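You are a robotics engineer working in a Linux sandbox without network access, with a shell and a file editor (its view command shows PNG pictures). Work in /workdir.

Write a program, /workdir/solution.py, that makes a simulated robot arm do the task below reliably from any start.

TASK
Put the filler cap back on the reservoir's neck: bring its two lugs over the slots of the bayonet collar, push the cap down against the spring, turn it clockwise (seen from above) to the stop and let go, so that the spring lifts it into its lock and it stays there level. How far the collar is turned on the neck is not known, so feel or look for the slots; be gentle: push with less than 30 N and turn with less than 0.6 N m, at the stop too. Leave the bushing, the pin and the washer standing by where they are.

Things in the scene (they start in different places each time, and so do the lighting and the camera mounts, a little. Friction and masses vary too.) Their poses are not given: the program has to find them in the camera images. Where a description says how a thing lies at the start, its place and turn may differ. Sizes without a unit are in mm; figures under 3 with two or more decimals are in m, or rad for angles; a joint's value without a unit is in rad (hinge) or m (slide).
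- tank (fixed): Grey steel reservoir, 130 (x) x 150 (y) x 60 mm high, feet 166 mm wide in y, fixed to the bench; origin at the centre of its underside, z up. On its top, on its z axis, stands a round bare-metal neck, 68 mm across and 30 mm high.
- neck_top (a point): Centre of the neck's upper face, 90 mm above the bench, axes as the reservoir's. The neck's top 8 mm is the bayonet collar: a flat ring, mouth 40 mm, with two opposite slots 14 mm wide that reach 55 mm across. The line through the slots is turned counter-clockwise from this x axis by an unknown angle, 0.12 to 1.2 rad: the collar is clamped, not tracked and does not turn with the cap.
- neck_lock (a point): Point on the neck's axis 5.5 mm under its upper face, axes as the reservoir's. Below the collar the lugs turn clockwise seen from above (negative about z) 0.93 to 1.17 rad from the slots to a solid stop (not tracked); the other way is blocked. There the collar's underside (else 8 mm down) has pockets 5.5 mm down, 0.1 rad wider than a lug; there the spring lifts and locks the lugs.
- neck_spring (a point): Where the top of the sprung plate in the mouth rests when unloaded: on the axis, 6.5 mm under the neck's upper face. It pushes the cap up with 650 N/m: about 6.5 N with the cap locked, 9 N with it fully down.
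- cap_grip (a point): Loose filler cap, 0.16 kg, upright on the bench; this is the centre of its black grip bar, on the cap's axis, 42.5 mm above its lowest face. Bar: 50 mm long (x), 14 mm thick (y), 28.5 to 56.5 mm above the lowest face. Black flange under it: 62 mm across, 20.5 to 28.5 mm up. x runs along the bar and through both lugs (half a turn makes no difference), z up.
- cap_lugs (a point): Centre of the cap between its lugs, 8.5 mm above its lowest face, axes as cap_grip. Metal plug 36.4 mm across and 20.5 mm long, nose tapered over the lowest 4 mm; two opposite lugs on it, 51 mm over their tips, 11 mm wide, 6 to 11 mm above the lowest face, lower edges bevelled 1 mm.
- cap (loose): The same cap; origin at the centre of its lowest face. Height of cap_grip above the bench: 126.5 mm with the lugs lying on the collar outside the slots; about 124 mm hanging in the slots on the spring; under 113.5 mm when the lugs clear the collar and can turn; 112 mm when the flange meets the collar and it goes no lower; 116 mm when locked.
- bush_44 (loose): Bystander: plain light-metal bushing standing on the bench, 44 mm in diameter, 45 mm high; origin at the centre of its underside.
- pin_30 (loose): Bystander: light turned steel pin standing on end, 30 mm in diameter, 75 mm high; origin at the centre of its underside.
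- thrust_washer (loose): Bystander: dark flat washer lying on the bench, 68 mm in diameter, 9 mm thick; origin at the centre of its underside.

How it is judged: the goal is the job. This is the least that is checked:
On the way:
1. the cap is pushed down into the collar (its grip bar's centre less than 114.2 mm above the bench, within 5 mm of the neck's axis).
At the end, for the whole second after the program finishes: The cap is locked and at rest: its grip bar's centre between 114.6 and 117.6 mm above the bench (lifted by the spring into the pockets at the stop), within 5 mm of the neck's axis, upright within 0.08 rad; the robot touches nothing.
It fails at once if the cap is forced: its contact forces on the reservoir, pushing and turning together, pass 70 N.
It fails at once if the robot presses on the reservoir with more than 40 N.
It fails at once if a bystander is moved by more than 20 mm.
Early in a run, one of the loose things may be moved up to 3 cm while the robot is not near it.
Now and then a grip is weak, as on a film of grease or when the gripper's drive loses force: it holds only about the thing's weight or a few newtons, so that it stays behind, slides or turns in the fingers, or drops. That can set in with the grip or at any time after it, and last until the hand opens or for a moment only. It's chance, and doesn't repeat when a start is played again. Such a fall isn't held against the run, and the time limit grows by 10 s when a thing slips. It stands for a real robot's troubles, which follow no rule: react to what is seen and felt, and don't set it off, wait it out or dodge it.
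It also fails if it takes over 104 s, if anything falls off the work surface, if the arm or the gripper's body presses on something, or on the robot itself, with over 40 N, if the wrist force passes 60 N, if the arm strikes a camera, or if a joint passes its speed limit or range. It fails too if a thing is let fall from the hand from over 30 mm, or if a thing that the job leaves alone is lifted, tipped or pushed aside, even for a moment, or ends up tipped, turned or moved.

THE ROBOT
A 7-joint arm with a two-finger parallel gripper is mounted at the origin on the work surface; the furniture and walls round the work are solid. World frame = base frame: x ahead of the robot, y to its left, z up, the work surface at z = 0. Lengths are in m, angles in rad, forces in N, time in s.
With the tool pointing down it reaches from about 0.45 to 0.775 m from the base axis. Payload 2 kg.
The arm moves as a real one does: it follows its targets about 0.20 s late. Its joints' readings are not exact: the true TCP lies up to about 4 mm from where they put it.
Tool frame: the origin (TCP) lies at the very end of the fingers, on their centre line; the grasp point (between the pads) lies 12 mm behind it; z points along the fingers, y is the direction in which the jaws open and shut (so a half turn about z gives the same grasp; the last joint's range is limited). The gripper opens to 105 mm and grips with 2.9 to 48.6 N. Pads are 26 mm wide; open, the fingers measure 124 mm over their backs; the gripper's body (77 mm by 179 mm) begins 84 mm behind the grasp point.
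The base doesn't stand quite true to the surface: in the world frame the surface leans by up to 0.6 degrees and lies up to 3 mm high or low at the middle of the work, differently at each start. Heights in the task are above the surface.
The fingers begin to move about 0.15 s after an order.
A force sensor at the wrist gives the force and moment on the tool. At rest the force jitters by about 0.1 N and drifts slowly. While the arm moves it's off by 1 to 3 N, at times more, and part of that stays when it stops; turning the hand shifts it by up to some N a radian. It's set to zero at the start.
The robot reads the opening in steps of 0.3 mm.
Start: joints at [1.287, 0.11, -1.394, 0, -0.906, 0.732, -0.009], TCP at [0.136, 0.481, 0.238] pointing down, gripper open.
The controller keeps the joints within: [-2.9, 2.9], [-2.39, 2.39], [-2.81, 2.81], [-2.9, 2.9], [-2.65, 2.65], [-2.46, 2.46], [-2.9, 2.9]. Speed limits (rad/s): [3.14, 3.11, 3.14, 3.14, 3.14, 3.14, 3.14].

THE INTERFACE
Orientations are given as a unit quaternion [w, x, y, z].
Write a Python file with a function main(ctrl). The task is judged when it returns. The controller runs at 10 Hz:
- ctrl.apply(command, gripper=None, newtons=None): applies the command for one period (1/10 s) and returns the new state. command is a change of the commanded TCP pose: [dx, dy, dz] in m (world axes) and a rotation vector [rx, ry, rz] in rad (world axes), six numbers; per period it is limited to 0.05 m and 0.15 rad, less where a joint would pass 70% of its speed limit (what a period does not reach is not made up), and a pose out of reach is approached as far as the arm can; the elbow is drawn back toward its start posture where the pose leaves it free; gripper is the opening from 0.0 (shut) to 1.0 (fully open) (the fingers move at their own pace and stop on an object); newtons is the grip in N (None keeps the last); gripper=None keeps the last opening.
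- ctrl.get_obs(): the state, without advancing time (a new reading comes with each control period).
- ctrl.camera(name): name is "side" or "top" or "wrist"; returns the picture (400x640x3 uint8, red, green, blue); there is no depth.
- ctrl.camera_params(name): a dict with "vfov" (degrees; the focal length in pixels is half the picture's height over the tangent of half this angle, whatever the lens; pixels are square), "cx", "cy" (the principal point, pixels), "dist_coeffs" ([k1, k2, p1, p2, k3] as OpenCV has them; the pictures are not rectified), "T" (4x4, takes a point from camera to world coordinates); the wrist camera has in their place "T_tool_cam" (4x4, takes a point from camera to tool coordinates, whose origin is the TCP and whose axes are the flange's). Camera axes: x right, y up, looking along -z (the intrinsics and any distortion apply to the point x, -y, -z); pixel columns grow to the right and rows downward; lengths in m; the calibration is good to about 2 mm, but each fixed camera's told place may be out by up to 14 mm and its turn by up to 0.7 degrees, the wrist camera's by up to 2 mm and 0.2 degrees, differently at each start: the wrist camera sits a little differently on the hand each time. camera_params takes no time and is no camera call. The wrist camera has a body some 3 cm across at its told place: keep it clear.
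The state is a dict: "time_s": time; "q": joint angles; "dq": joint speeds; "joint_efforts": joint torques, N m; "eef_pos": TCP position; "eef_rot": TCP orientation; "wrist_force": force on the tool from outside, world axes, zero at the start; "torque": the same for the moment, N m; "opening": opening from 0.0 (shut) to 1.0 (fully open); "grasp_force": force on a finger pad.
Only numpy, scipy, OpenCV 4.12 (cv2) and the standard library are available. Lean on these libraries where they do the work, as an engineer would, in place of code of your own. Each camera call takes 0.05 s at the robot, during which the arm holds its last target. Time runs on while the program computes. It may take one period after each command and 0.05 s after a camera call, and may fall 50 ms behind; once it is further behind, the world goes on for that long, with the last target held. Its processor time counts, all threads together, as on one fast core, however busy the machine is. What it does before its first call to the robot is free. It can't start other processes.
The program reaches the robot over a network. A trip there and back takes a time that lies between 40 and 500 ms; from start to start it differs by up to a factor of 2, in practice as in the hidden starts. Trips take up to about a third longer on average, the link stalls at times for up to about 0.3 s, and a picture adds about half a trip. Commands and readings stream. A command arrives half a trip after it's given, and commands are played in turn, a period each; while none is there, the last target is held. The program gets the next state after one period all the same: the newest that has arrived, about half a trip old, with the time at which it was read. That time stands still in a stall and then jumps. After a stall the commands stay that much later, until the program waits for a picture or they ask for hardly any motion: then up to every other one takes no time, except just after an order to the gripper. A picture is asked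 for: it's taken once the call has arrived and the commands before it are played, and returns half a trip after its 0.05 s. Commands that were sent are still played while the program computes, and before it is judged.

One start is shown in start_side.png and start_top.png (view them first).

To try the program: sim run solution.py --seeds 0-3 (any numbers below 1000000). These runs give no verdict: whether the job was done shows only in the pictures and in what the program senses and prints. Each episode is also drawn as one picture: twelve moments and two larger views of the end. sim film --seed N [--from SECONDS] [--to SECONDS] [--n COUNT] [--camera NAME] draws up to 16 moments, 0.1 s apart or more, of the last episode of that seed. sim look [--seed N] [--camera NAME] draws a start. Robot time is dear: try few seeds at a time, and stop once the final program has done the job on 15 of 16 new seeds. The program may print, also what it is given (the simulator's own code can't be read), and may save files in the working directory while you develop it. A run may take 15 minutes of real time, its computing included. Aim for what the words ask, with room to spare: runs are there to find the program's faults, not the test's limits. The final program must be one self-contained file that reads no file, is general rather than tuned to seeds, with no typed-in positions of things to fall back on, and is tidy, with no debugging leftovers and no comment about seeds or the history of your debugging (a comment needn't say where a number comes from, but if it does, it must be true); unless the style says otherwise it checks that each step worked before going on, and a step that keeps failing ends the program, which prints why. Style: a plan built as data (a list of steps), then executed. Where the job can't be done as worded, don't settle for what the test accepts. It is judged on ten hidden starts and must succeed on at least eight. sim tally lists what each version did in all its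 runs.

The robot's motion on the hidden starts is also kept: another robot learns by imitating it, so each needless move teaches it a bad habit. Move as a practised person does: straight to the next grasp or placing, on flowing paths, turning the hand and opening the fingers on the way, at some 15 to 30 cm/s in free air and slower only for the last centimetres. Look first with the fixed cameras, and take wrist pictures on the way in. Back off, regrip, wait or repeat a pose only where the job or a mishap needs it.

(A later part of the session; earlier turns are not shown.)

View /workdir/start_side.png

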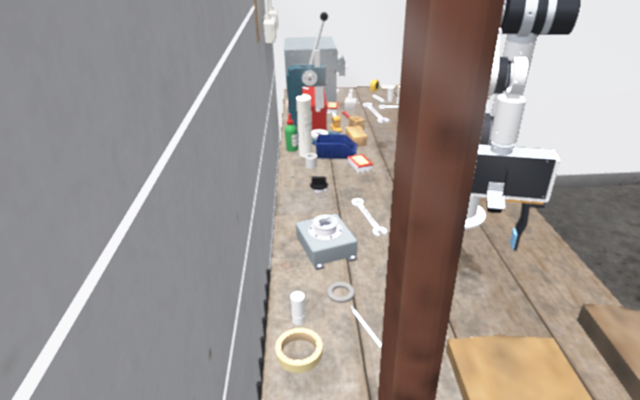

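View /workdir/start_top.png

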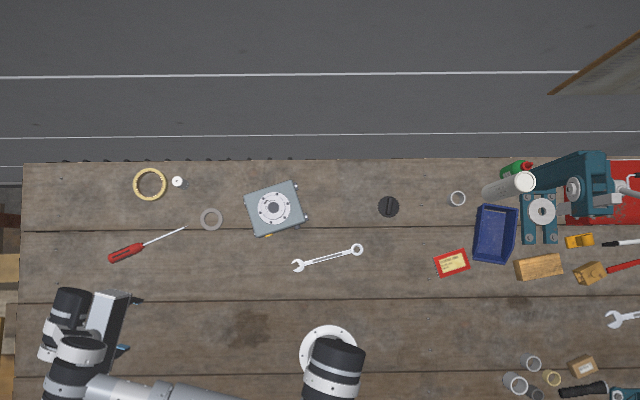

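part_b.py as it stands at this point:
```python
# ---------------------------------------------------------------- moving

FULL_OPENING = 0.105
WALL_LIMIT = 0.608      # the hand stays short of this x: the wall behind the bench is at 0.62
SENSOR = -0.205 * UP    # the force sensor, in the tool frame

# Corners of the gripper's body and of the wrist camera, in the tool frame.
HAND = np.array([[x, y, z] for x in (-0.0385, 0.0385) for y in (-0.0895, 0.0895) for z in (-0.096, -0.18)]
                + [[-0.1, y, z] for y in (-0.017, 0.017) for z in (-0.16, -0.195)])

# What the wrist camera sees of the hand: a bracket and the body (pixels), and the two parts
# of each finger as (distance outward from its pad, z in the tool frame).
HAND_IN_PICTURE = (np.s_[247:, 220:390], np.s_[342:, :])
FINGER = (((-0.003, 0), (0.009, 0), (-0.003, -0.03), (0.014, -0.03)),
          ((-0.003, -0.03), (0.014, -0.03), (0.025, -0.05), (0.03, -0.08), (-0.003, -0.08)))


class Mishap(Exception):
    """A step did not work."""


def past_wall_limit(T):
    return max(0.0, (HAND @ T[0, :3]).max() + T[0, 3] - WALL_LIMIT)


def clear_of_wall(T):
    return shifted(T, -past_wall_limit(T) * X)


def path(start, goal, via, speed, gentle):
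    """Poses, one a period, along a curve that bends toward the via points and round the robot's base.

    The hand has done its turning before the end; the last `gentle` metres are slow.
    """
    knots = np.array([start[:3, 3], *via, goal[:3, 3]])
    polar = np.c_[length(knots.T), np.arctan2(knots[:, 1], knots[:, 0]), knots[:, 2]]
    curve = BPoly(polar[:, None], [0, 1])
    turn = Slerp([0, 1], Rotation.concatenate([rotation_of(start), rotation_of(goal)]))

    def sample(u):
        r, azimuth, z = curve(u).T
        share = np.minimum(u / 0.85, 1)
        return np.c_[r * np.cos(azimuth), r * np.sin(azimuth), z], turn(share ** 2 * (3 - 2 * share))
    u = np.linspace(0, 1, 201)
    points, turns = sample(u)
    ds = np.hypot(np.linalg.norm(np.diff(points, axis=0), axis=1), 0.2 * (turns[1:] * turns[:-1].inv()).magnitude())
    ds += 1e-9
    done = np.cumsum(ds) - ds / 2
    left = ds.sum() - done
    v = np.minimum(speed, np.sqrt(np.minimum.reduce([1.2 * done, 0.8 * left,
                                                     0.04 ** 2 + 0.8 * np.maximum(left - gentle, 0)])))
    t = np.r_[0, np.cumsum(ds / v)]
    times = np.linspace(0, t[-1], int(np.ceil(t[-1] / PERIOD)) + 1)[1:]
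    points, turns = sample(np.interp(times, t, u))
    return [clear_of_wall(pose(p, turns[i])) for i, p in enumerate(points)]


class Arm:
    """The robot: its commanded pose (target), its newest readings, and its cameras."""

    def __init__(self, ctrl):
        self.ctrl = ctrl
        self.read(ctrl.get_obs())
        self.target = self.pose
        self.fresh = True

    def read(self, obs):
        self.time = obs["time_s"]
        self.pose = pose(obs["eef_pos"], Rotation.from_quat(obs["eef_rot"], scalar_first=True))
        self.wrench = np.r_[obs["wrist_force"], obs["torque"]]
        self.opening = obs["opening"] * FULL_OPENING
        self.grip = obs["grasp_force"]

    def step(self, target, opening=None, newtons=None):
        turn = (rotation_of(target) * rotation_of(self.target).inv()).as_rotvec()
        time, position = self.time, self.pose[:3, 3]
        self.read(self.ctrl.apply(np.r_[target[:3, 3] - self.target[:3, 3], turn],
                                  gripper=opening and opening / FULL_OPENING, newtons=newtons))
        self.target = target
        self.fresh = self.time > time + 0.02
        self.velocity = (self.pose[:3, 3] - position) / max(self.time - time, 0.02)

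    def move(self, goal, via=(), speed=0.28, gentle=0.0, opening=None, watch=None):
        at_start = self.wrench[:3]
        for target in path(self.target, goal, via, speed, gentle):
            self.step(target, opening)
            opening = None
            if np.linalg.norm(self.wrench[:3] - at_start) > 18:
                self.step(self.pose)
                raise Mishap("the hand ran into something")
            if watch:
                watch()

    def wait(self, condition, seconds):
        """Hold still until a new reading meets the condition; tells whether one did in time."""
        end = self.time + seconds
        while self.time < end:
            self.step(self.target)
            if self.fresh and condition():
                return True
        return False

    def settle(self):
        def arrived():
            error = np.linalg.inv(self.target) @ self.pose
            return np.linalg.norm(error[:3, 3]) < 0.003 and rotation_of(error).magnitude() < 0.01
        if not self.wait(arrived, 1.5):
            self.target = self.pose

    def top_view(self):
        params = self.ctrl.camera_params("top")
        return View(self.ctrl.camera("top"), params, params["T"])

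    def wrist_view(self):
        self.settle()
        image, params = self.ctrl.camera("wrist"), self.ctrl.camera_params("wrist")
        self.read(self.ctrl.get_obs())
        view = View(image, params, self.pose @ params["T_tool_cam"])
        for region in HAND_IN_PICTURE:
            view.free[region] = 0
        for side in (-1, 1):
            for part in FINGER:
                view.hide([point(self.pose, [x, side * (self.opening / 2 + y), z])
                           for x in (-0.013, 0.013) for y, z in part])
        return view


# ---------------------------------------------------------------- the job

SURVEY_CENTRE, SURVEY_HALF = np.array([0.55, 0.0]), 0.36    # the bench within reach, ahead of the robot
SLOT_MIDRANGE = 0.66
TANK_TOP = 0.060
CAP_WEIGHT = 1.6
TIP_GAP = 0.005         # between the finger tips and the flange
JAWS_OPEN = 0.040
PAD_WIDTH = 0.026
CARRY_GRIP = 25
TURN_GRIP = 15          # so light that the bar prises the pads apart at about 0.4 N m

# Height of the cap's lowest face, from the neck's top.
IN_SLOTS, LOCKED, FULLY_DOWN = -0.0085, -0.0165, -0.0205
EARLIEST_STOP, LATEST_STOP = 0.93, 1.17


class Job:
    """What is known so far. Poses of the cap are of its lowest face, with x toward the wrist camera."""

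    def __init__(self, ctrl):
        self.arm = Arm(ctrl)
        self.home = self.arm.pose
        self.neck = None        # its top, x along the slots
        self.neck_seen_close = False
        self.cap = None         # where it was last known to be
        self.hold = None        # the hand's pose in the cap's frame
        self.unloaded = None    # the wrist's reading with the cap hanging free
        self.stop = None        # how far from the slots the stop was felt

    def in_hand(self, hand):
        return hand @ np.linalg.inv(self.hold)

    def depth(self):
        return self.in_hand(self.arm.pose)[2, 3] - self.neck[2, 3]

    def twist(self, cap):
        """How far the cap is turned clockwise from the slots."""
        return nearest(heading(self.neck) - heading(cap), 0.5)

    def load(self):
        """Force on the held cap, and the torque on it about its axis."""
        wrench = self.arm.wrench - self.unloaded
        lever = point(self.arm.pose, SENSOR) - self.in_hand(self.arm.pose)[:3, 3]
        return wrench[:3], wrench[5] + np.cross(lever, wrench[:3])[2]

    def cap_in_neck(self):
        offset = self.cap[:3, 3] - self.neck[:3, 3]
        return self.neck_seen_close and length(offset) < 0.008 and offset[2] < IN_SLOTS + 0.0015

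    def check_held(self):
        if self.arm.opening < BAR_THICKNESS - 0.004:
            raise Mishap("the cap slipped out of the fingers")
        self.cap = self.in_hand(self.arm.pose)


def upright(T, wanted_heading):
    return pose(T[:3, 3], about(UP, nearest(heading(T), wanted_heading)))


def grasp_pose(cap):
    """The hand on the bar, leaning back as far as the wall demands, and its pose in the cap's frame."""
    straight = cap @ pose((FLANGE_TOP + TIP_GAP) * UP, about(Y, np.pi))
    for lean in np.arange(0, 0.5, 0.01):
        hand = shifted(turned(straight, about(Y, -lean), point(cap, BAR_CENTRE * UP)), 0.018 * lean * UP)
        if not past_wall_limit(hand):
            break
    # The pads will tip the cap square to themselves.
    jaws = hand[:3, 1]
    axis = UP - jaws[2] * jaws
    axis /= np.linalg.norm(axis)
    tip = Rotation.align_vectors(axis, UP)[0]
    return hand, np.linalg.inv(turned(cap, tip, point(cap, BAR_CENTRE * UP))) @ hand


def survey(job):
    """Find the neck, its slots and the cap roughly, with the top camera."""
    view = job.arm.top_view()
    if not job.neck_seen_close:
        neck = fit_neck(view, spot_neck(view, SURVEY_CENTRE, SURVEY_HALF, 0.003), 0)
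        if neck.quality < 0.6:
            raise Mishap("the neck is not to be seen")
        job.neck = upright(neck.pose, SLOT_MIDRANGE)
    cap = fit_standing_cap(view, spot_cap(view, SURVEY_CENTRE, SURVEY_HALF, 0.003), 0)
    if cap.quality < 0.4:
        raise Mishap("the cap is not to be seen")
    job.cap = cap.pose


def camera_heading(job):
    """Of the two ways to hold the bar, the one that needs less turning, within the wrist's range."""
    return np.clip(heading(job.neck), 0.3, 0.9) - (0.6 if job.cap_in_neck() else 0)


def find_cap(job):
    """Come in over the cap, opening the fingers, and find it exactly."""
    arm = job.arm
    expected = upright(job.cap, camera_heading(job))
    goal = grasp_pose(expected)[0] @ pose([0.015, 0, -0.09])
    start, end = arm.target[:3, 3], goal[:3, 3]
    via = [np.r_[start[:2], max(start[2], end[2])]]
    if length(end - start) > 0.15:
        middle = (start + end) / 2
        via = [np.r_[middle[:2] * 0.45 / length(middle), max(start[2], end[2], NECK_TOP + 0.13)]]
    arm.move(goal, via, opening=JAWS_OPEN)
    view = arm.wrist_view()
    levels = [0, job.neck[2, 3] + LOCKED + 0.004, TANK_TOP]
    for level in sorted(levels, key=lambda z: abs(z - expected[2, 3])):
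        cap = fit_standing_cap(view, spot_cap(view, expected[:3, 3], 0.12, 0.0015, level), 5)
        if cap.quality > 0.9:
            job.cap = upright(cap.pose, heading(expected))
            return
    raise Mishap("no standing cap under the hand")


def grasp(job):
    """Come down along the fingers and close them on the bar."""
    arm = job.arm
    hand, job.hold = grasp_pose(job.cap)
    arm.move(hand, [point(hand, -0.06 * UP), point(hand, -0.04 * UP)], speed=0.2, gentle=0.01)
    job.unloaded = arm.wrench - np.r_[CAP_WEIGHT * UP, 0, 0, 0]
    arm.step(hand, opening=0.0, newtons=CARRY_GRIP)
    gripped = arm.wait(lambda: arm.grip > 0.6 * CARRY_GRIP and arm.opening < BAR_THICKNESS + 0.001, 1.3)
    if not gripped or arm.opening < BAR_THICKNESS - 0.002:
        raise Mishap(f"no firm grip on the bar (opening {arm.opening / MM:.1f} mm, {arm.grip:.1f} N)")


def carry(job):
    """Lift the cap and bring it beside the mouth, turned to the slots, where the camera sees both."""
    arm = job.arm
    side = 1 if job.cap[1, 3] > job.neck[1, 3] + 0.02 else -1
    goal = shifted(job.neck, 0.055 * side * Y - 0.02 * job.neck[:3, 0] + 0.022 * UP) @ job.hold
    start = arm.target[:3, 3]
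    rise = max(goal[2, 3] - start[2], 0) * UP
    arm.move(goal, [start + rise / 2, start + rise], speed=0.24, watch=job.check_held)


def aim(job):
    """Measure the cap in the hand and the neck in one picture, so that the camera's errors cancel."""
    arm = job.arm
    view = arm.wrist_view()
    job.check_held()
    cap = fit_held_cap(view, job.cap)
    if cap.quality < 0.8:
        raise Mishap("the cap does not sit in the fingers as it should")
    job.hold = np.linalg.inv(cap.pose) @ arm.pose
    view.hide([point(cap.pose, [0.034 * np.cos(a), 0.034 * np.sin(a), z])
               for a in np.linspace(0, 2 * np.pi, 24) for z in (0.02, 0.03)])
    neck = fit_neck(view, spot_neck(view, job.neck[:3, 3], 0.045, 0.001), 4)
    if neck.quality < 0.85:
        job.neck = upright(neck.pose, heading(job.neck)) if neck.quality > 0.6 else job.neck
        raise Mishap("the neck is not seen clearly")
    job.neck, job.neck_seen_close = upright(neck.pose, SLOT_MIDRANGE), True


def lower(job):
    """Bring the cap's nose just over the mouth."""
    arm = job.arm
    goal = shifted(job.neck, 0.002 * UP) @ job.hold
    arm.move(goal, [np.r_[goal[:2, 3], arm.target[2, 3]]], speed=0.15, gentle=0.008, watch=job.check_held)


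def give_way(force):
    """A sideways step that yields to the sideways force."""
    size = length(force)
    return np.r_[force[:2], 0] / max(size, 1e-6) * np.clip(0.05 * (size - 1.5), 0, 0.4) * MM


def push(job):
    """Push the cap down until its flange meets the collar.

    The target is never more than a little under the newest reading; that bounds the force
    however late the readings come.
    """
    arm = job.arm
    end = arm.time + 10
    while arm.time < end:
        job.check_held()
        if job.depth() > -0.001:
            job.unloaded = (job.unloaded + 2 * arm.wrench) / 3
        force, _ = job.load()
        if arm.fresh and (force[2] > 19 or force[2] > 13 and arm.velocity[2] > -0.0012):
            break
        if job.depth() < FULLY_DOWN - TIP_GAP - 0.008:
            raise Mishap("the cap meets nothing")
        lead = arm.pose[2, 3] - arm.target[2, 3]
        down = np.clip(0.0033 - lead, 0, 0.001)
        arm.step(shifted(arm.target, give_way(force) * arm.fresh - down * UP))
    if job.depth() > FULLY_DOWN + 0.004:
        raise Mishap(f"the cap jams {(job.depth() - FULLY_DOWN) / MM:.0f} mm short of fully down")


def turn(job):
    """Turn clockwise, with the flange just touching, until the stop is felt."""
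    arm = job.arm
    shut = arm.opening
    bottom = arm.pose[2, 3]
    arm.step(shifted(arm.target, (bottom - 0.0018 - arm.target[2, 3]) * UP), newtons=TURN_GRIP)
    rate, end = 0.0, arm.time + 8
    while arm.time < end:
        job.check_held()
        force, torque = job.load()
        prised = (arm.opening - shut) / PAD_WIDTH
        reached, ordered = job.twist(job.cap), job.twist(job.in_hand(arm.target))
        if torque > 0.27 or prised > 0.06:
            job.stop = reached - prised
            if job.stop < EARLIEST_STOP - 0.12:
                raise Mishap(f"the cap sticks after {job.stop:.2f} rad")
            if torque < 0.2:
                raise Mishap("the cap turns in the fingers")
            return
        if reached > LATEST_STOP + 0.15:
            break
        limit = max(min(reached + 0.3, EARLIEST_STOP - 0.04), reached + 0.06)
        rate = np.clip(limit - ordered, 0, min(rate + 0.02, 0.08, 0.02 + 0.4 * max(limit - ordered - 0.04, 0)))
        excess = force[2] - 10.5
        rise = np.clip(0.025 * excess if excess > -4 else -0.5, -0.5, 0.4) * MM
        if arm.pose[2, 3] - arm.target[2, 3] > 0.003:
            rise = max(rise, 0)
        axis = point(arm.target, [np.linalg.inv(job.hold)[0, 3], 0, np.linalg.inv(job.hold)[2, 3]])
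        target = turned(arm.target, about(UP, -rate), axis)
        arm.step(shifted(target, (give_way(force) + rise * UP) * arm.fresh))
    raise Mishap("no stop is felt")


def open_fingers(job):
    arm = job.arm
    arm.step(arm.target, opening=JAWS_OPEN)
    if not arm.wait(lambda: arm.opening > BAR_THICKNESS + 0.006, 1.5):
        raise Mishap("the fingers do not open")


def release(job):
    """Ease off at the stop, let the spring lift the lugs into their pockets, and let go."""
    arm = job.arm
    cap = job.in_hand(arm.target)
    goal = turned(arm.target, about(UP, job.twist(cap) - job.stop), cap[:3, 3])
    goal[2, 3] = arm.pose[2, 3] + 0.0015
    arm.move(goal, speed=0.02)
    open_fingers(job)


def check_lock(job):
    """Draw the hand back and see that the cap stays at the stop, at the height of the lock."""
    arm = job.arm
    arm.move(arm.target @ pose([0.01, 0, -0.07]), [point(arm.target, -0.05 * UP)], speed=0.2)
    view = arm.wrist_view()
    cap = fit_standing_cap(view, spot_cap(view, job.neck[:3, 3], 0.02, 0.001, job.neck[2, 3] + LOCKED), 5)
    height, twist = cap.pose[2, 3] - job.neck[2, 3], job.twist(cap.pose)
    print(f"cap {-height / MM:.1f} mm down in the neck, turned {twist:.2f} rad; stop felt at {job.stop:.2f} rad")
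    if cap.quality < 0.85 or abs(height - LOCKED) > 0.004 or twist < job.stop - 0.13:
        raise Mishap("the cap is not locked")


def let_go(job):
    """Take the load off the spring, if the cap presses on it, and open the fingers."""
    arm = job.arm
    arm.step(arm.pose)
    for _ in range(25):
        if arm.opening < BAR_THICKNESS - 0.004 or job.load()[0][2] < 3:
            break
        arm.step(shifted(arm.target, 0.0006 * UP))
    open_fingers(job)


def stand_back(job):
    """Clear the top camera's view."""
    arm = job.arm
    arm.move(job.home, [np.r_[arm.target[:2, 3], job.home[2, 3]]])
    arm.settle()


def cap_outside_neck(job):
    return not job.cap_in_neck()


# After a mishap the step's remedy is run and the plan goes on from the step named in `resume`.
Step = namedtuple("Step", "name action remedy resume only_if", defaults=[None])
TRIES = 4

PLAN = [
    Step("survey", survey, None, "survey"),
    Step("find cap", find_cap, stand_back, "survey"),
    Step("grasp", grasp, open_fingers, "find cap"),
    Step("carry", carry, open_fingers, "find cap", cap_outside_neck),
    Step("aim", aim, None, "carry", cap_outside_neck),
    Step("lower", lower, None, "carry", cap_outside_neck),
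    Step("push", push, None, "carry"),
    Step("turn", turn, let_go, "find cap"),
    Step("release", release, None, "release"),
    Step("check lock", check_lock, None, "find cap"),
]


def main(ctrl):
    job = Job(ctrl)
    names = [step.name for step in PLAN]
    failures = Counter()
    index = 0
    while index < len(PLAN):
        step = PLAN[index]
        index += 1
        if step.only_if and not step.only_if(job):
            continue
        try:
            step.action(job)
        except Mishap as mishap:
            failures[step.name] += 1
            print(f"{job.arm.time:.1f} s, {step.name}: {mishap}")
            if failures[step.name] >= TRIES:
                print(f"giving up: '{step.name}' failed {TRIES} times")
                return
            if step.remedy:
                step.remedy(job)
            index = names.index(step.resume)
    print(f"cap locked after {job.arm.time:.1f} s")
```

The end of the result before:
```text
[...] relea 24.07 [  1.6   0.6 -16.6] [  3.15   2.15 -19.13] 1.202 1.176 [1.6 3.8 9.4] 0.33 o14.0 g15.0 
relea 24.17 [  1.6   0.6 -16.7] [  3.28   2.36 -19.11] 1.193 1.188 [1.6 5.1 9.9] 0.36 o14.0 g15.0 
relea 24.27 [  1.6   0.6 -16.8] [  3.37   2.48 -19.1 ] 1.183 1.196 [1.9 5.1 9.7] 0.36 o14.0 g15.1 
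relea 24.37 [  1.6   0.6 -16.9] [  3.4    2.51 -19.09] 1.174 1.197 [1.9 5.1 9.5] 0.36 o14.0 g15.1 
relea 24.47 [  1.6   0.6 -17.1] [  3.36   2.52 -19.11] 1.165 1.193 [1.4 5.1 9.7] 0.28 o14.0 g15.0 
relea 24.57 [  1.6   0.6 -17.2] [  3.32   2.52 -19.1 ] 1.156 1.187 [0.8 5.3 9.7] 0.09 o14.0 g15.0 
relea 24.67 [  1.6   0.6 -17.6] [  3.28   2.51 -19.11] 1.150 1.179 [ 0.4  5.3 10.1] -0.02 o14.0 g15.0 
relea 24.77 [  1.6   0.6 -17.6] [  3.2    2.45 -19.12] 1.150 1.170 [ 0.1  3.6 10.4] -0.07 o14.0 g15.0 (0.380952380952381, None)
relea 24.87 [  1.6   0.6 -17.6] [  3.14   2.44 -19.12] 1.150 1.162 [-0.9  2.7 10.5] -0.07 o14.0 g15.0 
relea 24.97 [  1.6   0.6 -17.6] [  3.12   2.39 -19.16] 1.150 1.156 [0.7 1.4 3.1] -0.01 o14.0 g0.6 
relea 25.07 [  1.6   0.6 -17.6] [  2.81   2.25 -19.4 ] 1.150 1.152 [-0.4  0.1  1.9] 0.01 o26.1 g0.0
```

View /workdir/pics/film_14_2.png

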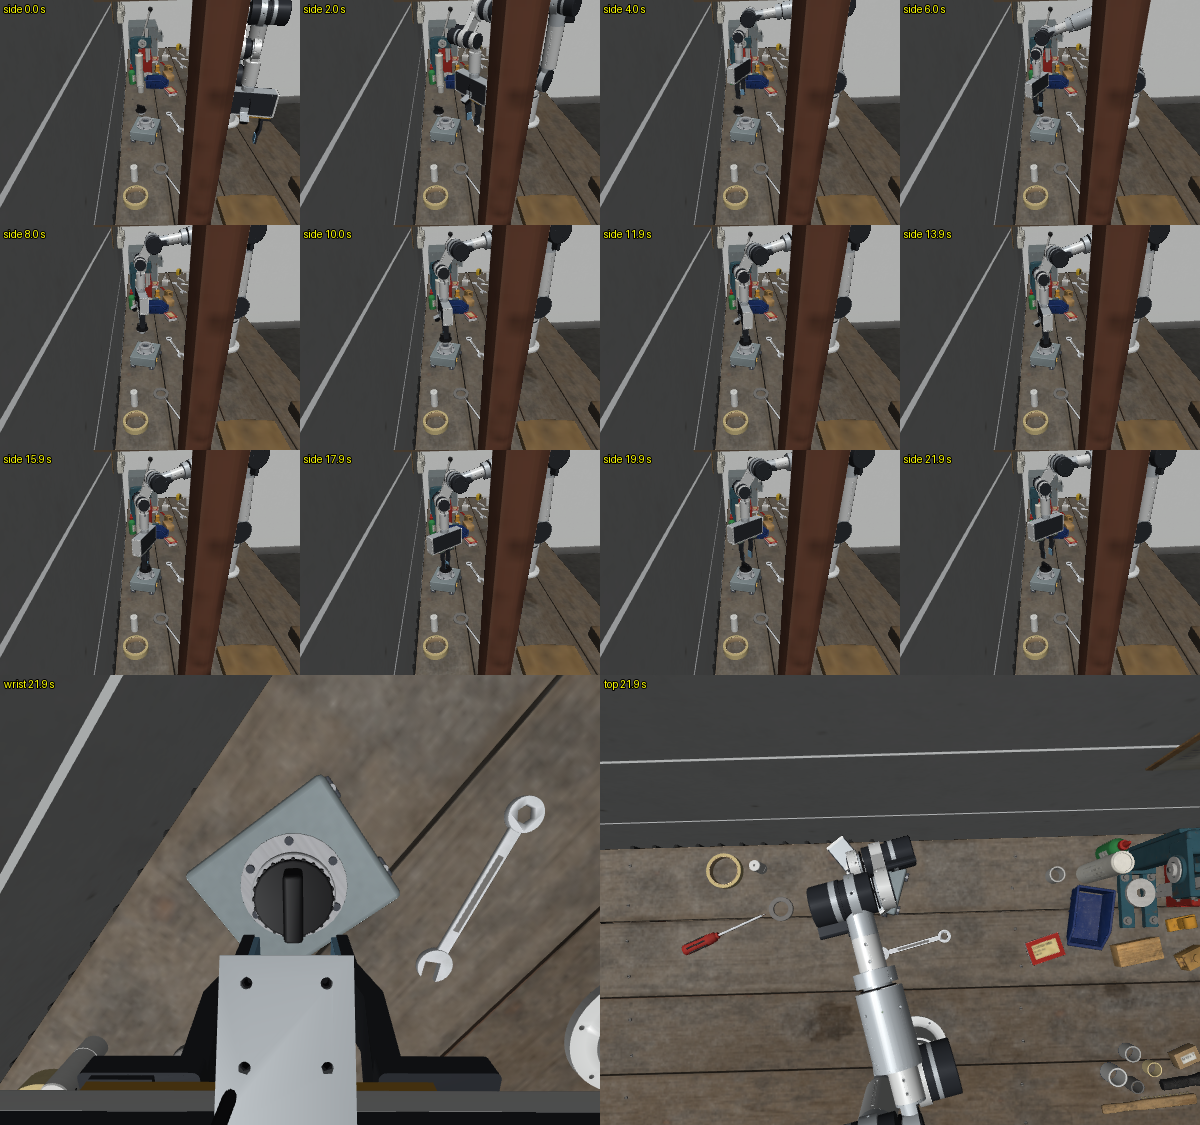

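```bash
cd /workdir; python - <<'E'
s=open('part_b.py').read()
s=s.replace("TURN_GRIP = 15 ","TURN_GRIP = 12 ")
s=s.replace("        down = np.clip(0.0033 - lead, 0, 0.001)\n","        allowed = np.interp(job.depth(), [FULLY_DOWN + 0.004, FULLY_DOWN + 0.009], [0.003, 0.0048])\n        down = np.clip(allowed - lead, 0, 0.0013)\n")
s=s.replace("(bottom - 0.0018 - arm.target[2, 3])","(bottom - arm.target[2, 3])")
a=s.index("        if torque > 0.27 or"); b=s.index("        if reached > LATEST_STOP")
s=s[:a]+'''        resisted = torque > 0.2 + 0.02 * max(force[2] - 10, 0)
        if reached - prised > EARLIEST_STOP - 0.1 and (resisted or prised > 0.03 and torque > 0.2):
            job.stop = reached - prised
            return
        if prised > 0.08:
            raise Mishap(f"the cap turns in the fingers after {reached - prised:.2f} rad, at {torque:.2f} N m")
'''+s[b:]
s=s.replace("reached + 0.06)","reached + 0.07)").replace("0.025 * excess","0.03 * excess")
a=s.index('    """Ease off at the stop'); b=s.index("def check_lock")
s=s[:a]+'''    """Stop turning and let go, so that the spring lifts the lugs into their pockets."""
    arm = job.arm
    cap = job.in_hand(arm.target)
    arm.step(turned(arm.target, about(UP, job.twist(cap) - job.stop - 0.02), cap[:3, 3]))
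    open_fingers(job)


'''+s[b:]
s=s.replace("abs(height - LOCKED) > 0.004","not -0.0018 < height - LOCKED < 0.004")
open('part_b.py','w').write(s)
E
sh mk; sim run dev.py --seeds 0,3,4,5,6,7
```

```text
seed 0: ran (26.23 s, 0.96 s of it while the program computed)
  peaks (forces smoothed over 0.04 s; joint_speed as a share of its limit): {'wrist_N': 19.59, 'joint_speed': 0.24}
  printed:
        fit_neck [430.6  95.1  90. ] h0.349 tilt0.00 q0.940
        fit_standing_cap [535.5 -85.8   0. ] h0.086 tilt0.00 q0.963
        fit_standing_cap [ 531.5 -104.3    1.7] h0.075 tilt0.00 q0.957
       find cap 0.0-4.4 
       grasp 4.4-6.2 
       carry 6.2-7.8 
        fit_held_cap [412.4  34.2 112.2] h0.348 tilt0.00 q0.968
        fit_neck [423.2  92.6  92.9] h0.356 tilt0.00 q0.959
       aim 7.8-8.3 hold [ 1.3 -0.8 37. ]
       push 9.4-12.8 depth -19.6 Fz -0.2..13.7 Flat 4.4 Tz 0.06 off [-0.5  0.2]
       turn 12.8-13.6 depth -19.9 Fz 3.7..20.8 Flat 6.5 Tz 0.45 off [-0.9  0. ]
    13.6 s, turn: the cap turns in the fingers after 0.10 rad, at 0.49 N m
        fit_standing_cap [423.2  93.   83.2] h0.302 tilt0.00 q0.964
       find cap 14.1-16.8 
       grasp 16.8-18.6 
       push 18.6-20.2 depth -19.6 Fz 2.6..15.3 Flat 4.6 Tz 0.10 off [ 0.3 -0.6]
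       turn 20.2-23.0 depth -19.9 Fz 9.5..20.6 Flat 3.9 Tz 0.29 off [-0.1 -1.1]
       release 23.0-23.5 depth -20.0 Fz 1.3..9.6 Flat 2.5 Tz 0.39 off [-0.1 -1.1]
        fit_standing_cap [423.8  94.4  76.5] h2.533 tilt0.00 q0.947
    cap 16.4 mm down in the neck, turned 0.97 rad; stop felt at 0.97 rad
    cap locked after 24.8 s
    REC r_219894491
seed 3: ran (33.79 s, 2.83 s of it while the program computed)
  peaks (forces smoothed over 0.04 s; joint_speed as a share of its limit): {'wrist_N': 0.9, 'joint_speed': 0.18}
  printed:
        fit_neck [482.4  32.1  90. ] h0.982 tilt0.00 q0.939
        fit_standing_cap [ 487.  -146.3    0. ] h0.490 tilt0.00 q0.750
        fit_standing_cap [ 5.078e+02 -1.451e+02  2.000e-01] h0.482 tilt0.00 q0.812
        fit_standing_cap [ 508.9 -144.1   26.4] h0.480 tilt0.00 q0.612
        fit_standing_cap [ 508.8 -140.2   66.2] h2.586 tilt0.00 q0.527
       find cap 0.0-4.5 
    4.5 s, find cap: no standing cap under the hand
        fit_neck [482.4  32.1  90. ] h0.983 tilt0.00 q0.939
        fit_standing_cap [ 507.8 -154.6    0. ] h0.507 tilt0.00 q0.793
        fit_standing_cap [ 5.082e+02 -1.451e+02  3.000e-01] h0.482 tilt0.00 q0.805
        fit_standing_cap [ 510.7 -144.7   23.1] h0.481 tilt0.00 q0.640
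        fit_standing_cap [ 513.  -141.4   52.9] h0.282 tilt0.00 q0.521
       find cap 9.1-13.8 
    13.8 s, find cap: no standing cap under the hand
        fit_neck [482.4  32.1  90. ] h0.981 tilt0.00 q0.939
        fit_standing_cap [ 507.8 -154.6    0. ] h0.505 tilt0.00 q0.790
        fit_standing_cap [ 5.084e+02 -1.452e+02  1.000e-01] h0.478 tilt0.00 q0.827
        fit_standing_cap [ 510.9 -144.7   23.5] h0.482 tilt0.00 q0.638
        fit_standing_cap [ 513.1 -143.2   48.9] h0.478 tilt0.00 q0.545
       find cap 18.3-22.8 
    22.8 s, find cap: no standing cap under the hand
        fit_neck [482.4  32.1  90. ] h0.982 tilt0.00 q0.939
        fit_standing_cap [ 507.8 -154.6    0. ] h0.507 tilt0.00 q0.790
        fit_standing_cap [ 5.083e+02 -1.453e+02 -1.000e-01] h0.478 tilt0.00 q0.829
        fit_standing_cap [ 510.9 -144.7   23.7] h0.481 tilt0.00 q0.637
        fit_standing_cap [ 513.  -141.6   52.7] h0.287 tilt0.00 q0.521
       find cap 27.4-32.0 
    32.0 s, find cap: no standing cap under the hand
    giving up: 'find cap' failed 4 times
    REC r_219880972
seed 4: ran (10.9 s, 0.62 s of it while the program computed)
  peaks (forces smoothed over 0.04 s; joint_speed as a share of its limit): {'wrist_N': 2.82, 'joint_speed': 0.34}
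  printed:
        fit_neck [412.3 143.7  90. ] h0.761 tilt0.00 q0.934
        fit_standing_cap [463.7 -76.4   0. ] h1.428 tilt0.00 q0.942
        fit_standing_cap [493.1 -96.3   2. ] h1.422 tilt0.00 q0.951
       find cap 0.0-3.8 
       grasp 3.8-5.7 
       carry 5.7-7.5 
        fit_held_cap [397.9  76.2 111. ] h0.760 tilt0.00 q0.621
       aim 7.5-8.1 hold [-0.   0.  33.5]
    8.1 s, aim: the cap does not sit in the fingers as it should
       carry 8.1-8.3 
        fit_held_cap [397.4  76.6 111.1] h0.760 tilt0.00 q0.618
       aim 8.3-8.6 hold [-0.   0.  33.5]
    8.6 s, aim: the cap does not sit in the fingers as it should
       carry 8.6-8.8 
        fit_held_cap [397.4  76.6 111. ] h0.761 tilt0.00 q0.617
       aim 8.8-9.0 hold [-0.   0.  33.5]
    9.0 s, aim: the cap does not sit in the fingers as it should
       carry 9.0-9.2 
        fit_held_cap [397.3  76.6 111. ] h0.761 tilt0.00 q0.617
       aim 9.2-9.5 hold [-0.   0.  33.5]
    9.5 s, aim: the cap does not sit in the fingers as it should
    giving up: 'aim' failed 4 times
    REC r_219850424
seed 5: ran (35.89 s, 2.55 s of it while the program computed)
  peaks (forces smoothed over 0.04 s; joint_speed as a share of its limit): {'wrist_N': 0.71, 'joint_speed': 0.29}
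  printed:
        fit_neck [462.9 101.   90. ] h0.001 tilt0.00 q0.933
        fit_standing_cap [ 516.9 -104.5    0. ] h2.112 tilt0.00 q0.776
        fit_standing_cap [497.  -96.9   1.8] h2.900 tilt0.00 q0.836
        fit_standing_cap [ 497.1 -104.7   49.6] h0.445 tilt0.00 q0.600
        fit_standing_cap [ 496.9 -104.2   51.8] h0.546 tilt0.00 q0.637
       find cap 0.0-4.9 
    4.9 s, find cap: no standing cap under the hand
        fit_neck [462.9 100.9  90. ] h0.003 tilt0.00 q0.933
        fit_standing_cap [491.1 -92.6   0. ] h2.108 tilt0.00 q0.766
        fit_standing_cap [496.6 -96.8  -1.9] h2.105 tilt0.00 q0.843
        fit_standing_cap [496.6 -99.6  34.2] h0.365 tilt0.00 q0.556
        fit_standing_cap [ 494.8 -105.1   57.9] h0.286 tilt0.00 q0.537
       find cap 9.7-14.7 
    14.7 s, find cap: no standing cap under the hand
        fit_neck [462.9 101.   90. ] h0.002 tilt0.00 q0.933
        fit_standing_cap [491.1 -92.6   0. ] h2.107 tilt0.00 q0.772
        fit_standing_cap [496.6 -96.8  -2. ] h2.105 tilt0.00 q0.845
        fit_standing_cap [496.5 -99.7  34.4] h0.368 tilt0.00 q0.559
        fit_standing_cap [ 495.1 -106.7   79. ] h3.117 tilt0.00 q0.659
       find cap 19.5-24.4 
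    24.4 s, find cap: no standing cap under the hand
        fit_neck [462.9 100.9  90. ] h0.005 tilt0.00 q0.934
        fit_standing_cap [491.1 -92.6   0. ] h2.106 tilt0.00 q0.765
        fit_standing_cap [496.6 -96.8  -1.7] h2.105 tilt0.00 q0.859
        fit_standing_cap [496.6 -99.6  34.1] h0.373 tilt0.00 q0.562
        fit_standing_cap [ 495.1 -106.8   79.6] h3.121 tilt0.00 q0.667
       find cap 29.3-34.1 
    34.1 s, find cap: no standing cap under the hand
    giving up: 'find cap' failed 4 times
    REC r_219885364
seed 6: ran (20.23 s, 0.71 s of it while the program computed)
  peaks (forces smoothed over 0.04 s; joint_speed as a share of its limit): {'wrist_N': 17.83, 'joint_speed': 0.19}
  printed:
        fit_neck [445.8 125.3  90. ] h0.794 tilt0.00 q0.941
        fit_standing_cap [413.5 -80.6   0. ] h0.488 tilt0.00 q0.805
        fit_standing_cap [439.3 -81.2   4.1] h0.485 tilt0.00 q0.928
       find cap 0.0-4.2 
       grasp 4.2-5.9 
       carry 5.9-7.3 
        fit_held_cap [432.4  56.4 111.8] h0.793 tilt0.00 q0.934
        fit_neck [450.5 127.1  93.2] h0.752 tilt0.00 q0.974
       aim 7.3-8.0 hold [ 0.4 -0.5 35.1]
       push 9.3-12.8 depth -19.7 Fz -0.7..13.5 Flat 2.9 Tz 0.02 off [-0.1 -0. ]
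       turn 12.8-16.9 depth -20.0 Fz 11.4..18.5 Flat 4.3 Tz 0.25 off [-0.  -0.4]
       release 16.9-17.4 depth -20.1 Fz 1.0..10.2 Flat 1.7 Tz 0.35 off [-0.  -0.4]
        fit_standing_cap [451.3 128.1  76.7] h2.733 tilt0.00 q0.943
    cap 16.5 mm down in the neck, turned 1.16 rad; stop felt at 1.16 rad
    cap locked after 18.8 s
    REC r_219892834
seed 7: ran (29.47 s, 2.02 s of it while the program computed)
  peaks (forces smoothed over 0.04 s; joint_speed as a share of its limit): {'wrist_N': 0.86, 'joint_speed': 0.35}
  printed:
        fit_neck [469.8 182.9  90. ] h0.815 tilt0.00 q0.919
        fit_standing_cap [439.5 -36.9   0. ] h1.982 tilt0.00 q0.759
        fit_standing_cap [425.7 -45.7   2.1] h1.971 tilt0.00 q0.892
        fit_standing_cap [429.2 -39.5  33.1] h0.493 tilt0.00 q0.595
        fit_standing_cap [431.2 -34.1  57.8] h1.172 tilt0.00 q0.584
       find cap 0.0-3.9 
    3.9 s, find cap: no standing cap under the hand
        fit_neck [469.8 182.9  90. ] h0.813 tilt0.00 q0.919
        fit_standing_cap [425.7 -44.4   0. ] h1.990 tilt0.00 q0.773
        fit_standing_cap [425.6 -46.1   2.2] h1.975 tilt0.00 q0.876
        fit_standing_cap [427.2 -40.9  23.8] h0.513 tilt0.00 q0.616
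        fit_standing_cap [428.5 -34.8  52.8] h0.508 tilt0.00 q0.562
       find cap 7.9-12.1 
    12.1 s, find cap: no standing cap under the hand
        fit_neck [469.8 182.9  90. ] h0.812 tilt0.00 q0.921
        fit_standing_cap [425.7 -44.4   0. ] h1.990 tilt0.00 q0.763
        fit_standing_cap [425.6 -46.1   2.2] h1.974 tilt0.00 q0.864
        fit_standing_cap [427.3 -41.   23.5] h0.513 tilt0.00 q0.612
        fit_standing_cap [428.5 -34.7  52.8] h0.511 tilt0.00 q0.561
       find cap 16.0-20.0 
    20.0 s, find cap: no standing cap under the hand
        fit_neck [469.8 182.9  90. ] h0.814 tilt0.00 q0.920
        fit_standing_cap [425.7 -44.4   0. ] h1.991 tilt0.00 q0.767
        fit_standing_cap [425.6 -46.1   2.2] h1.975 tilt0.00 q0.870
        fit_standing_cap [427.2 -40.9  23.6] h0.515 tilt0.00 q0.616
        fit_standing_cap [428.4 -34.9  52.4] h0.509 tilt0.00 q0.561
       find cap 23.9-27.8 
    27.8 s, find cap: no standing cap under the hand
    giving up: 'find cap' failed 4 times
    REC r_219930240
seed 0 drawn, picture: /workdir/pics/film_20_0.png
seed 3 drawn, picture: /workdir/pics/film_20_3.png
seed 4 drawn, picture: /workdir/pics/film_20_4.png
seed 5 drawn, picture: /workdir/pics/film_20_5.png
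seed 6 drawn, picture: /workdir/pics/film_20_6.png
seed 7 drawn, picture: /workdir/pics/film_20_7.png
6 run
```

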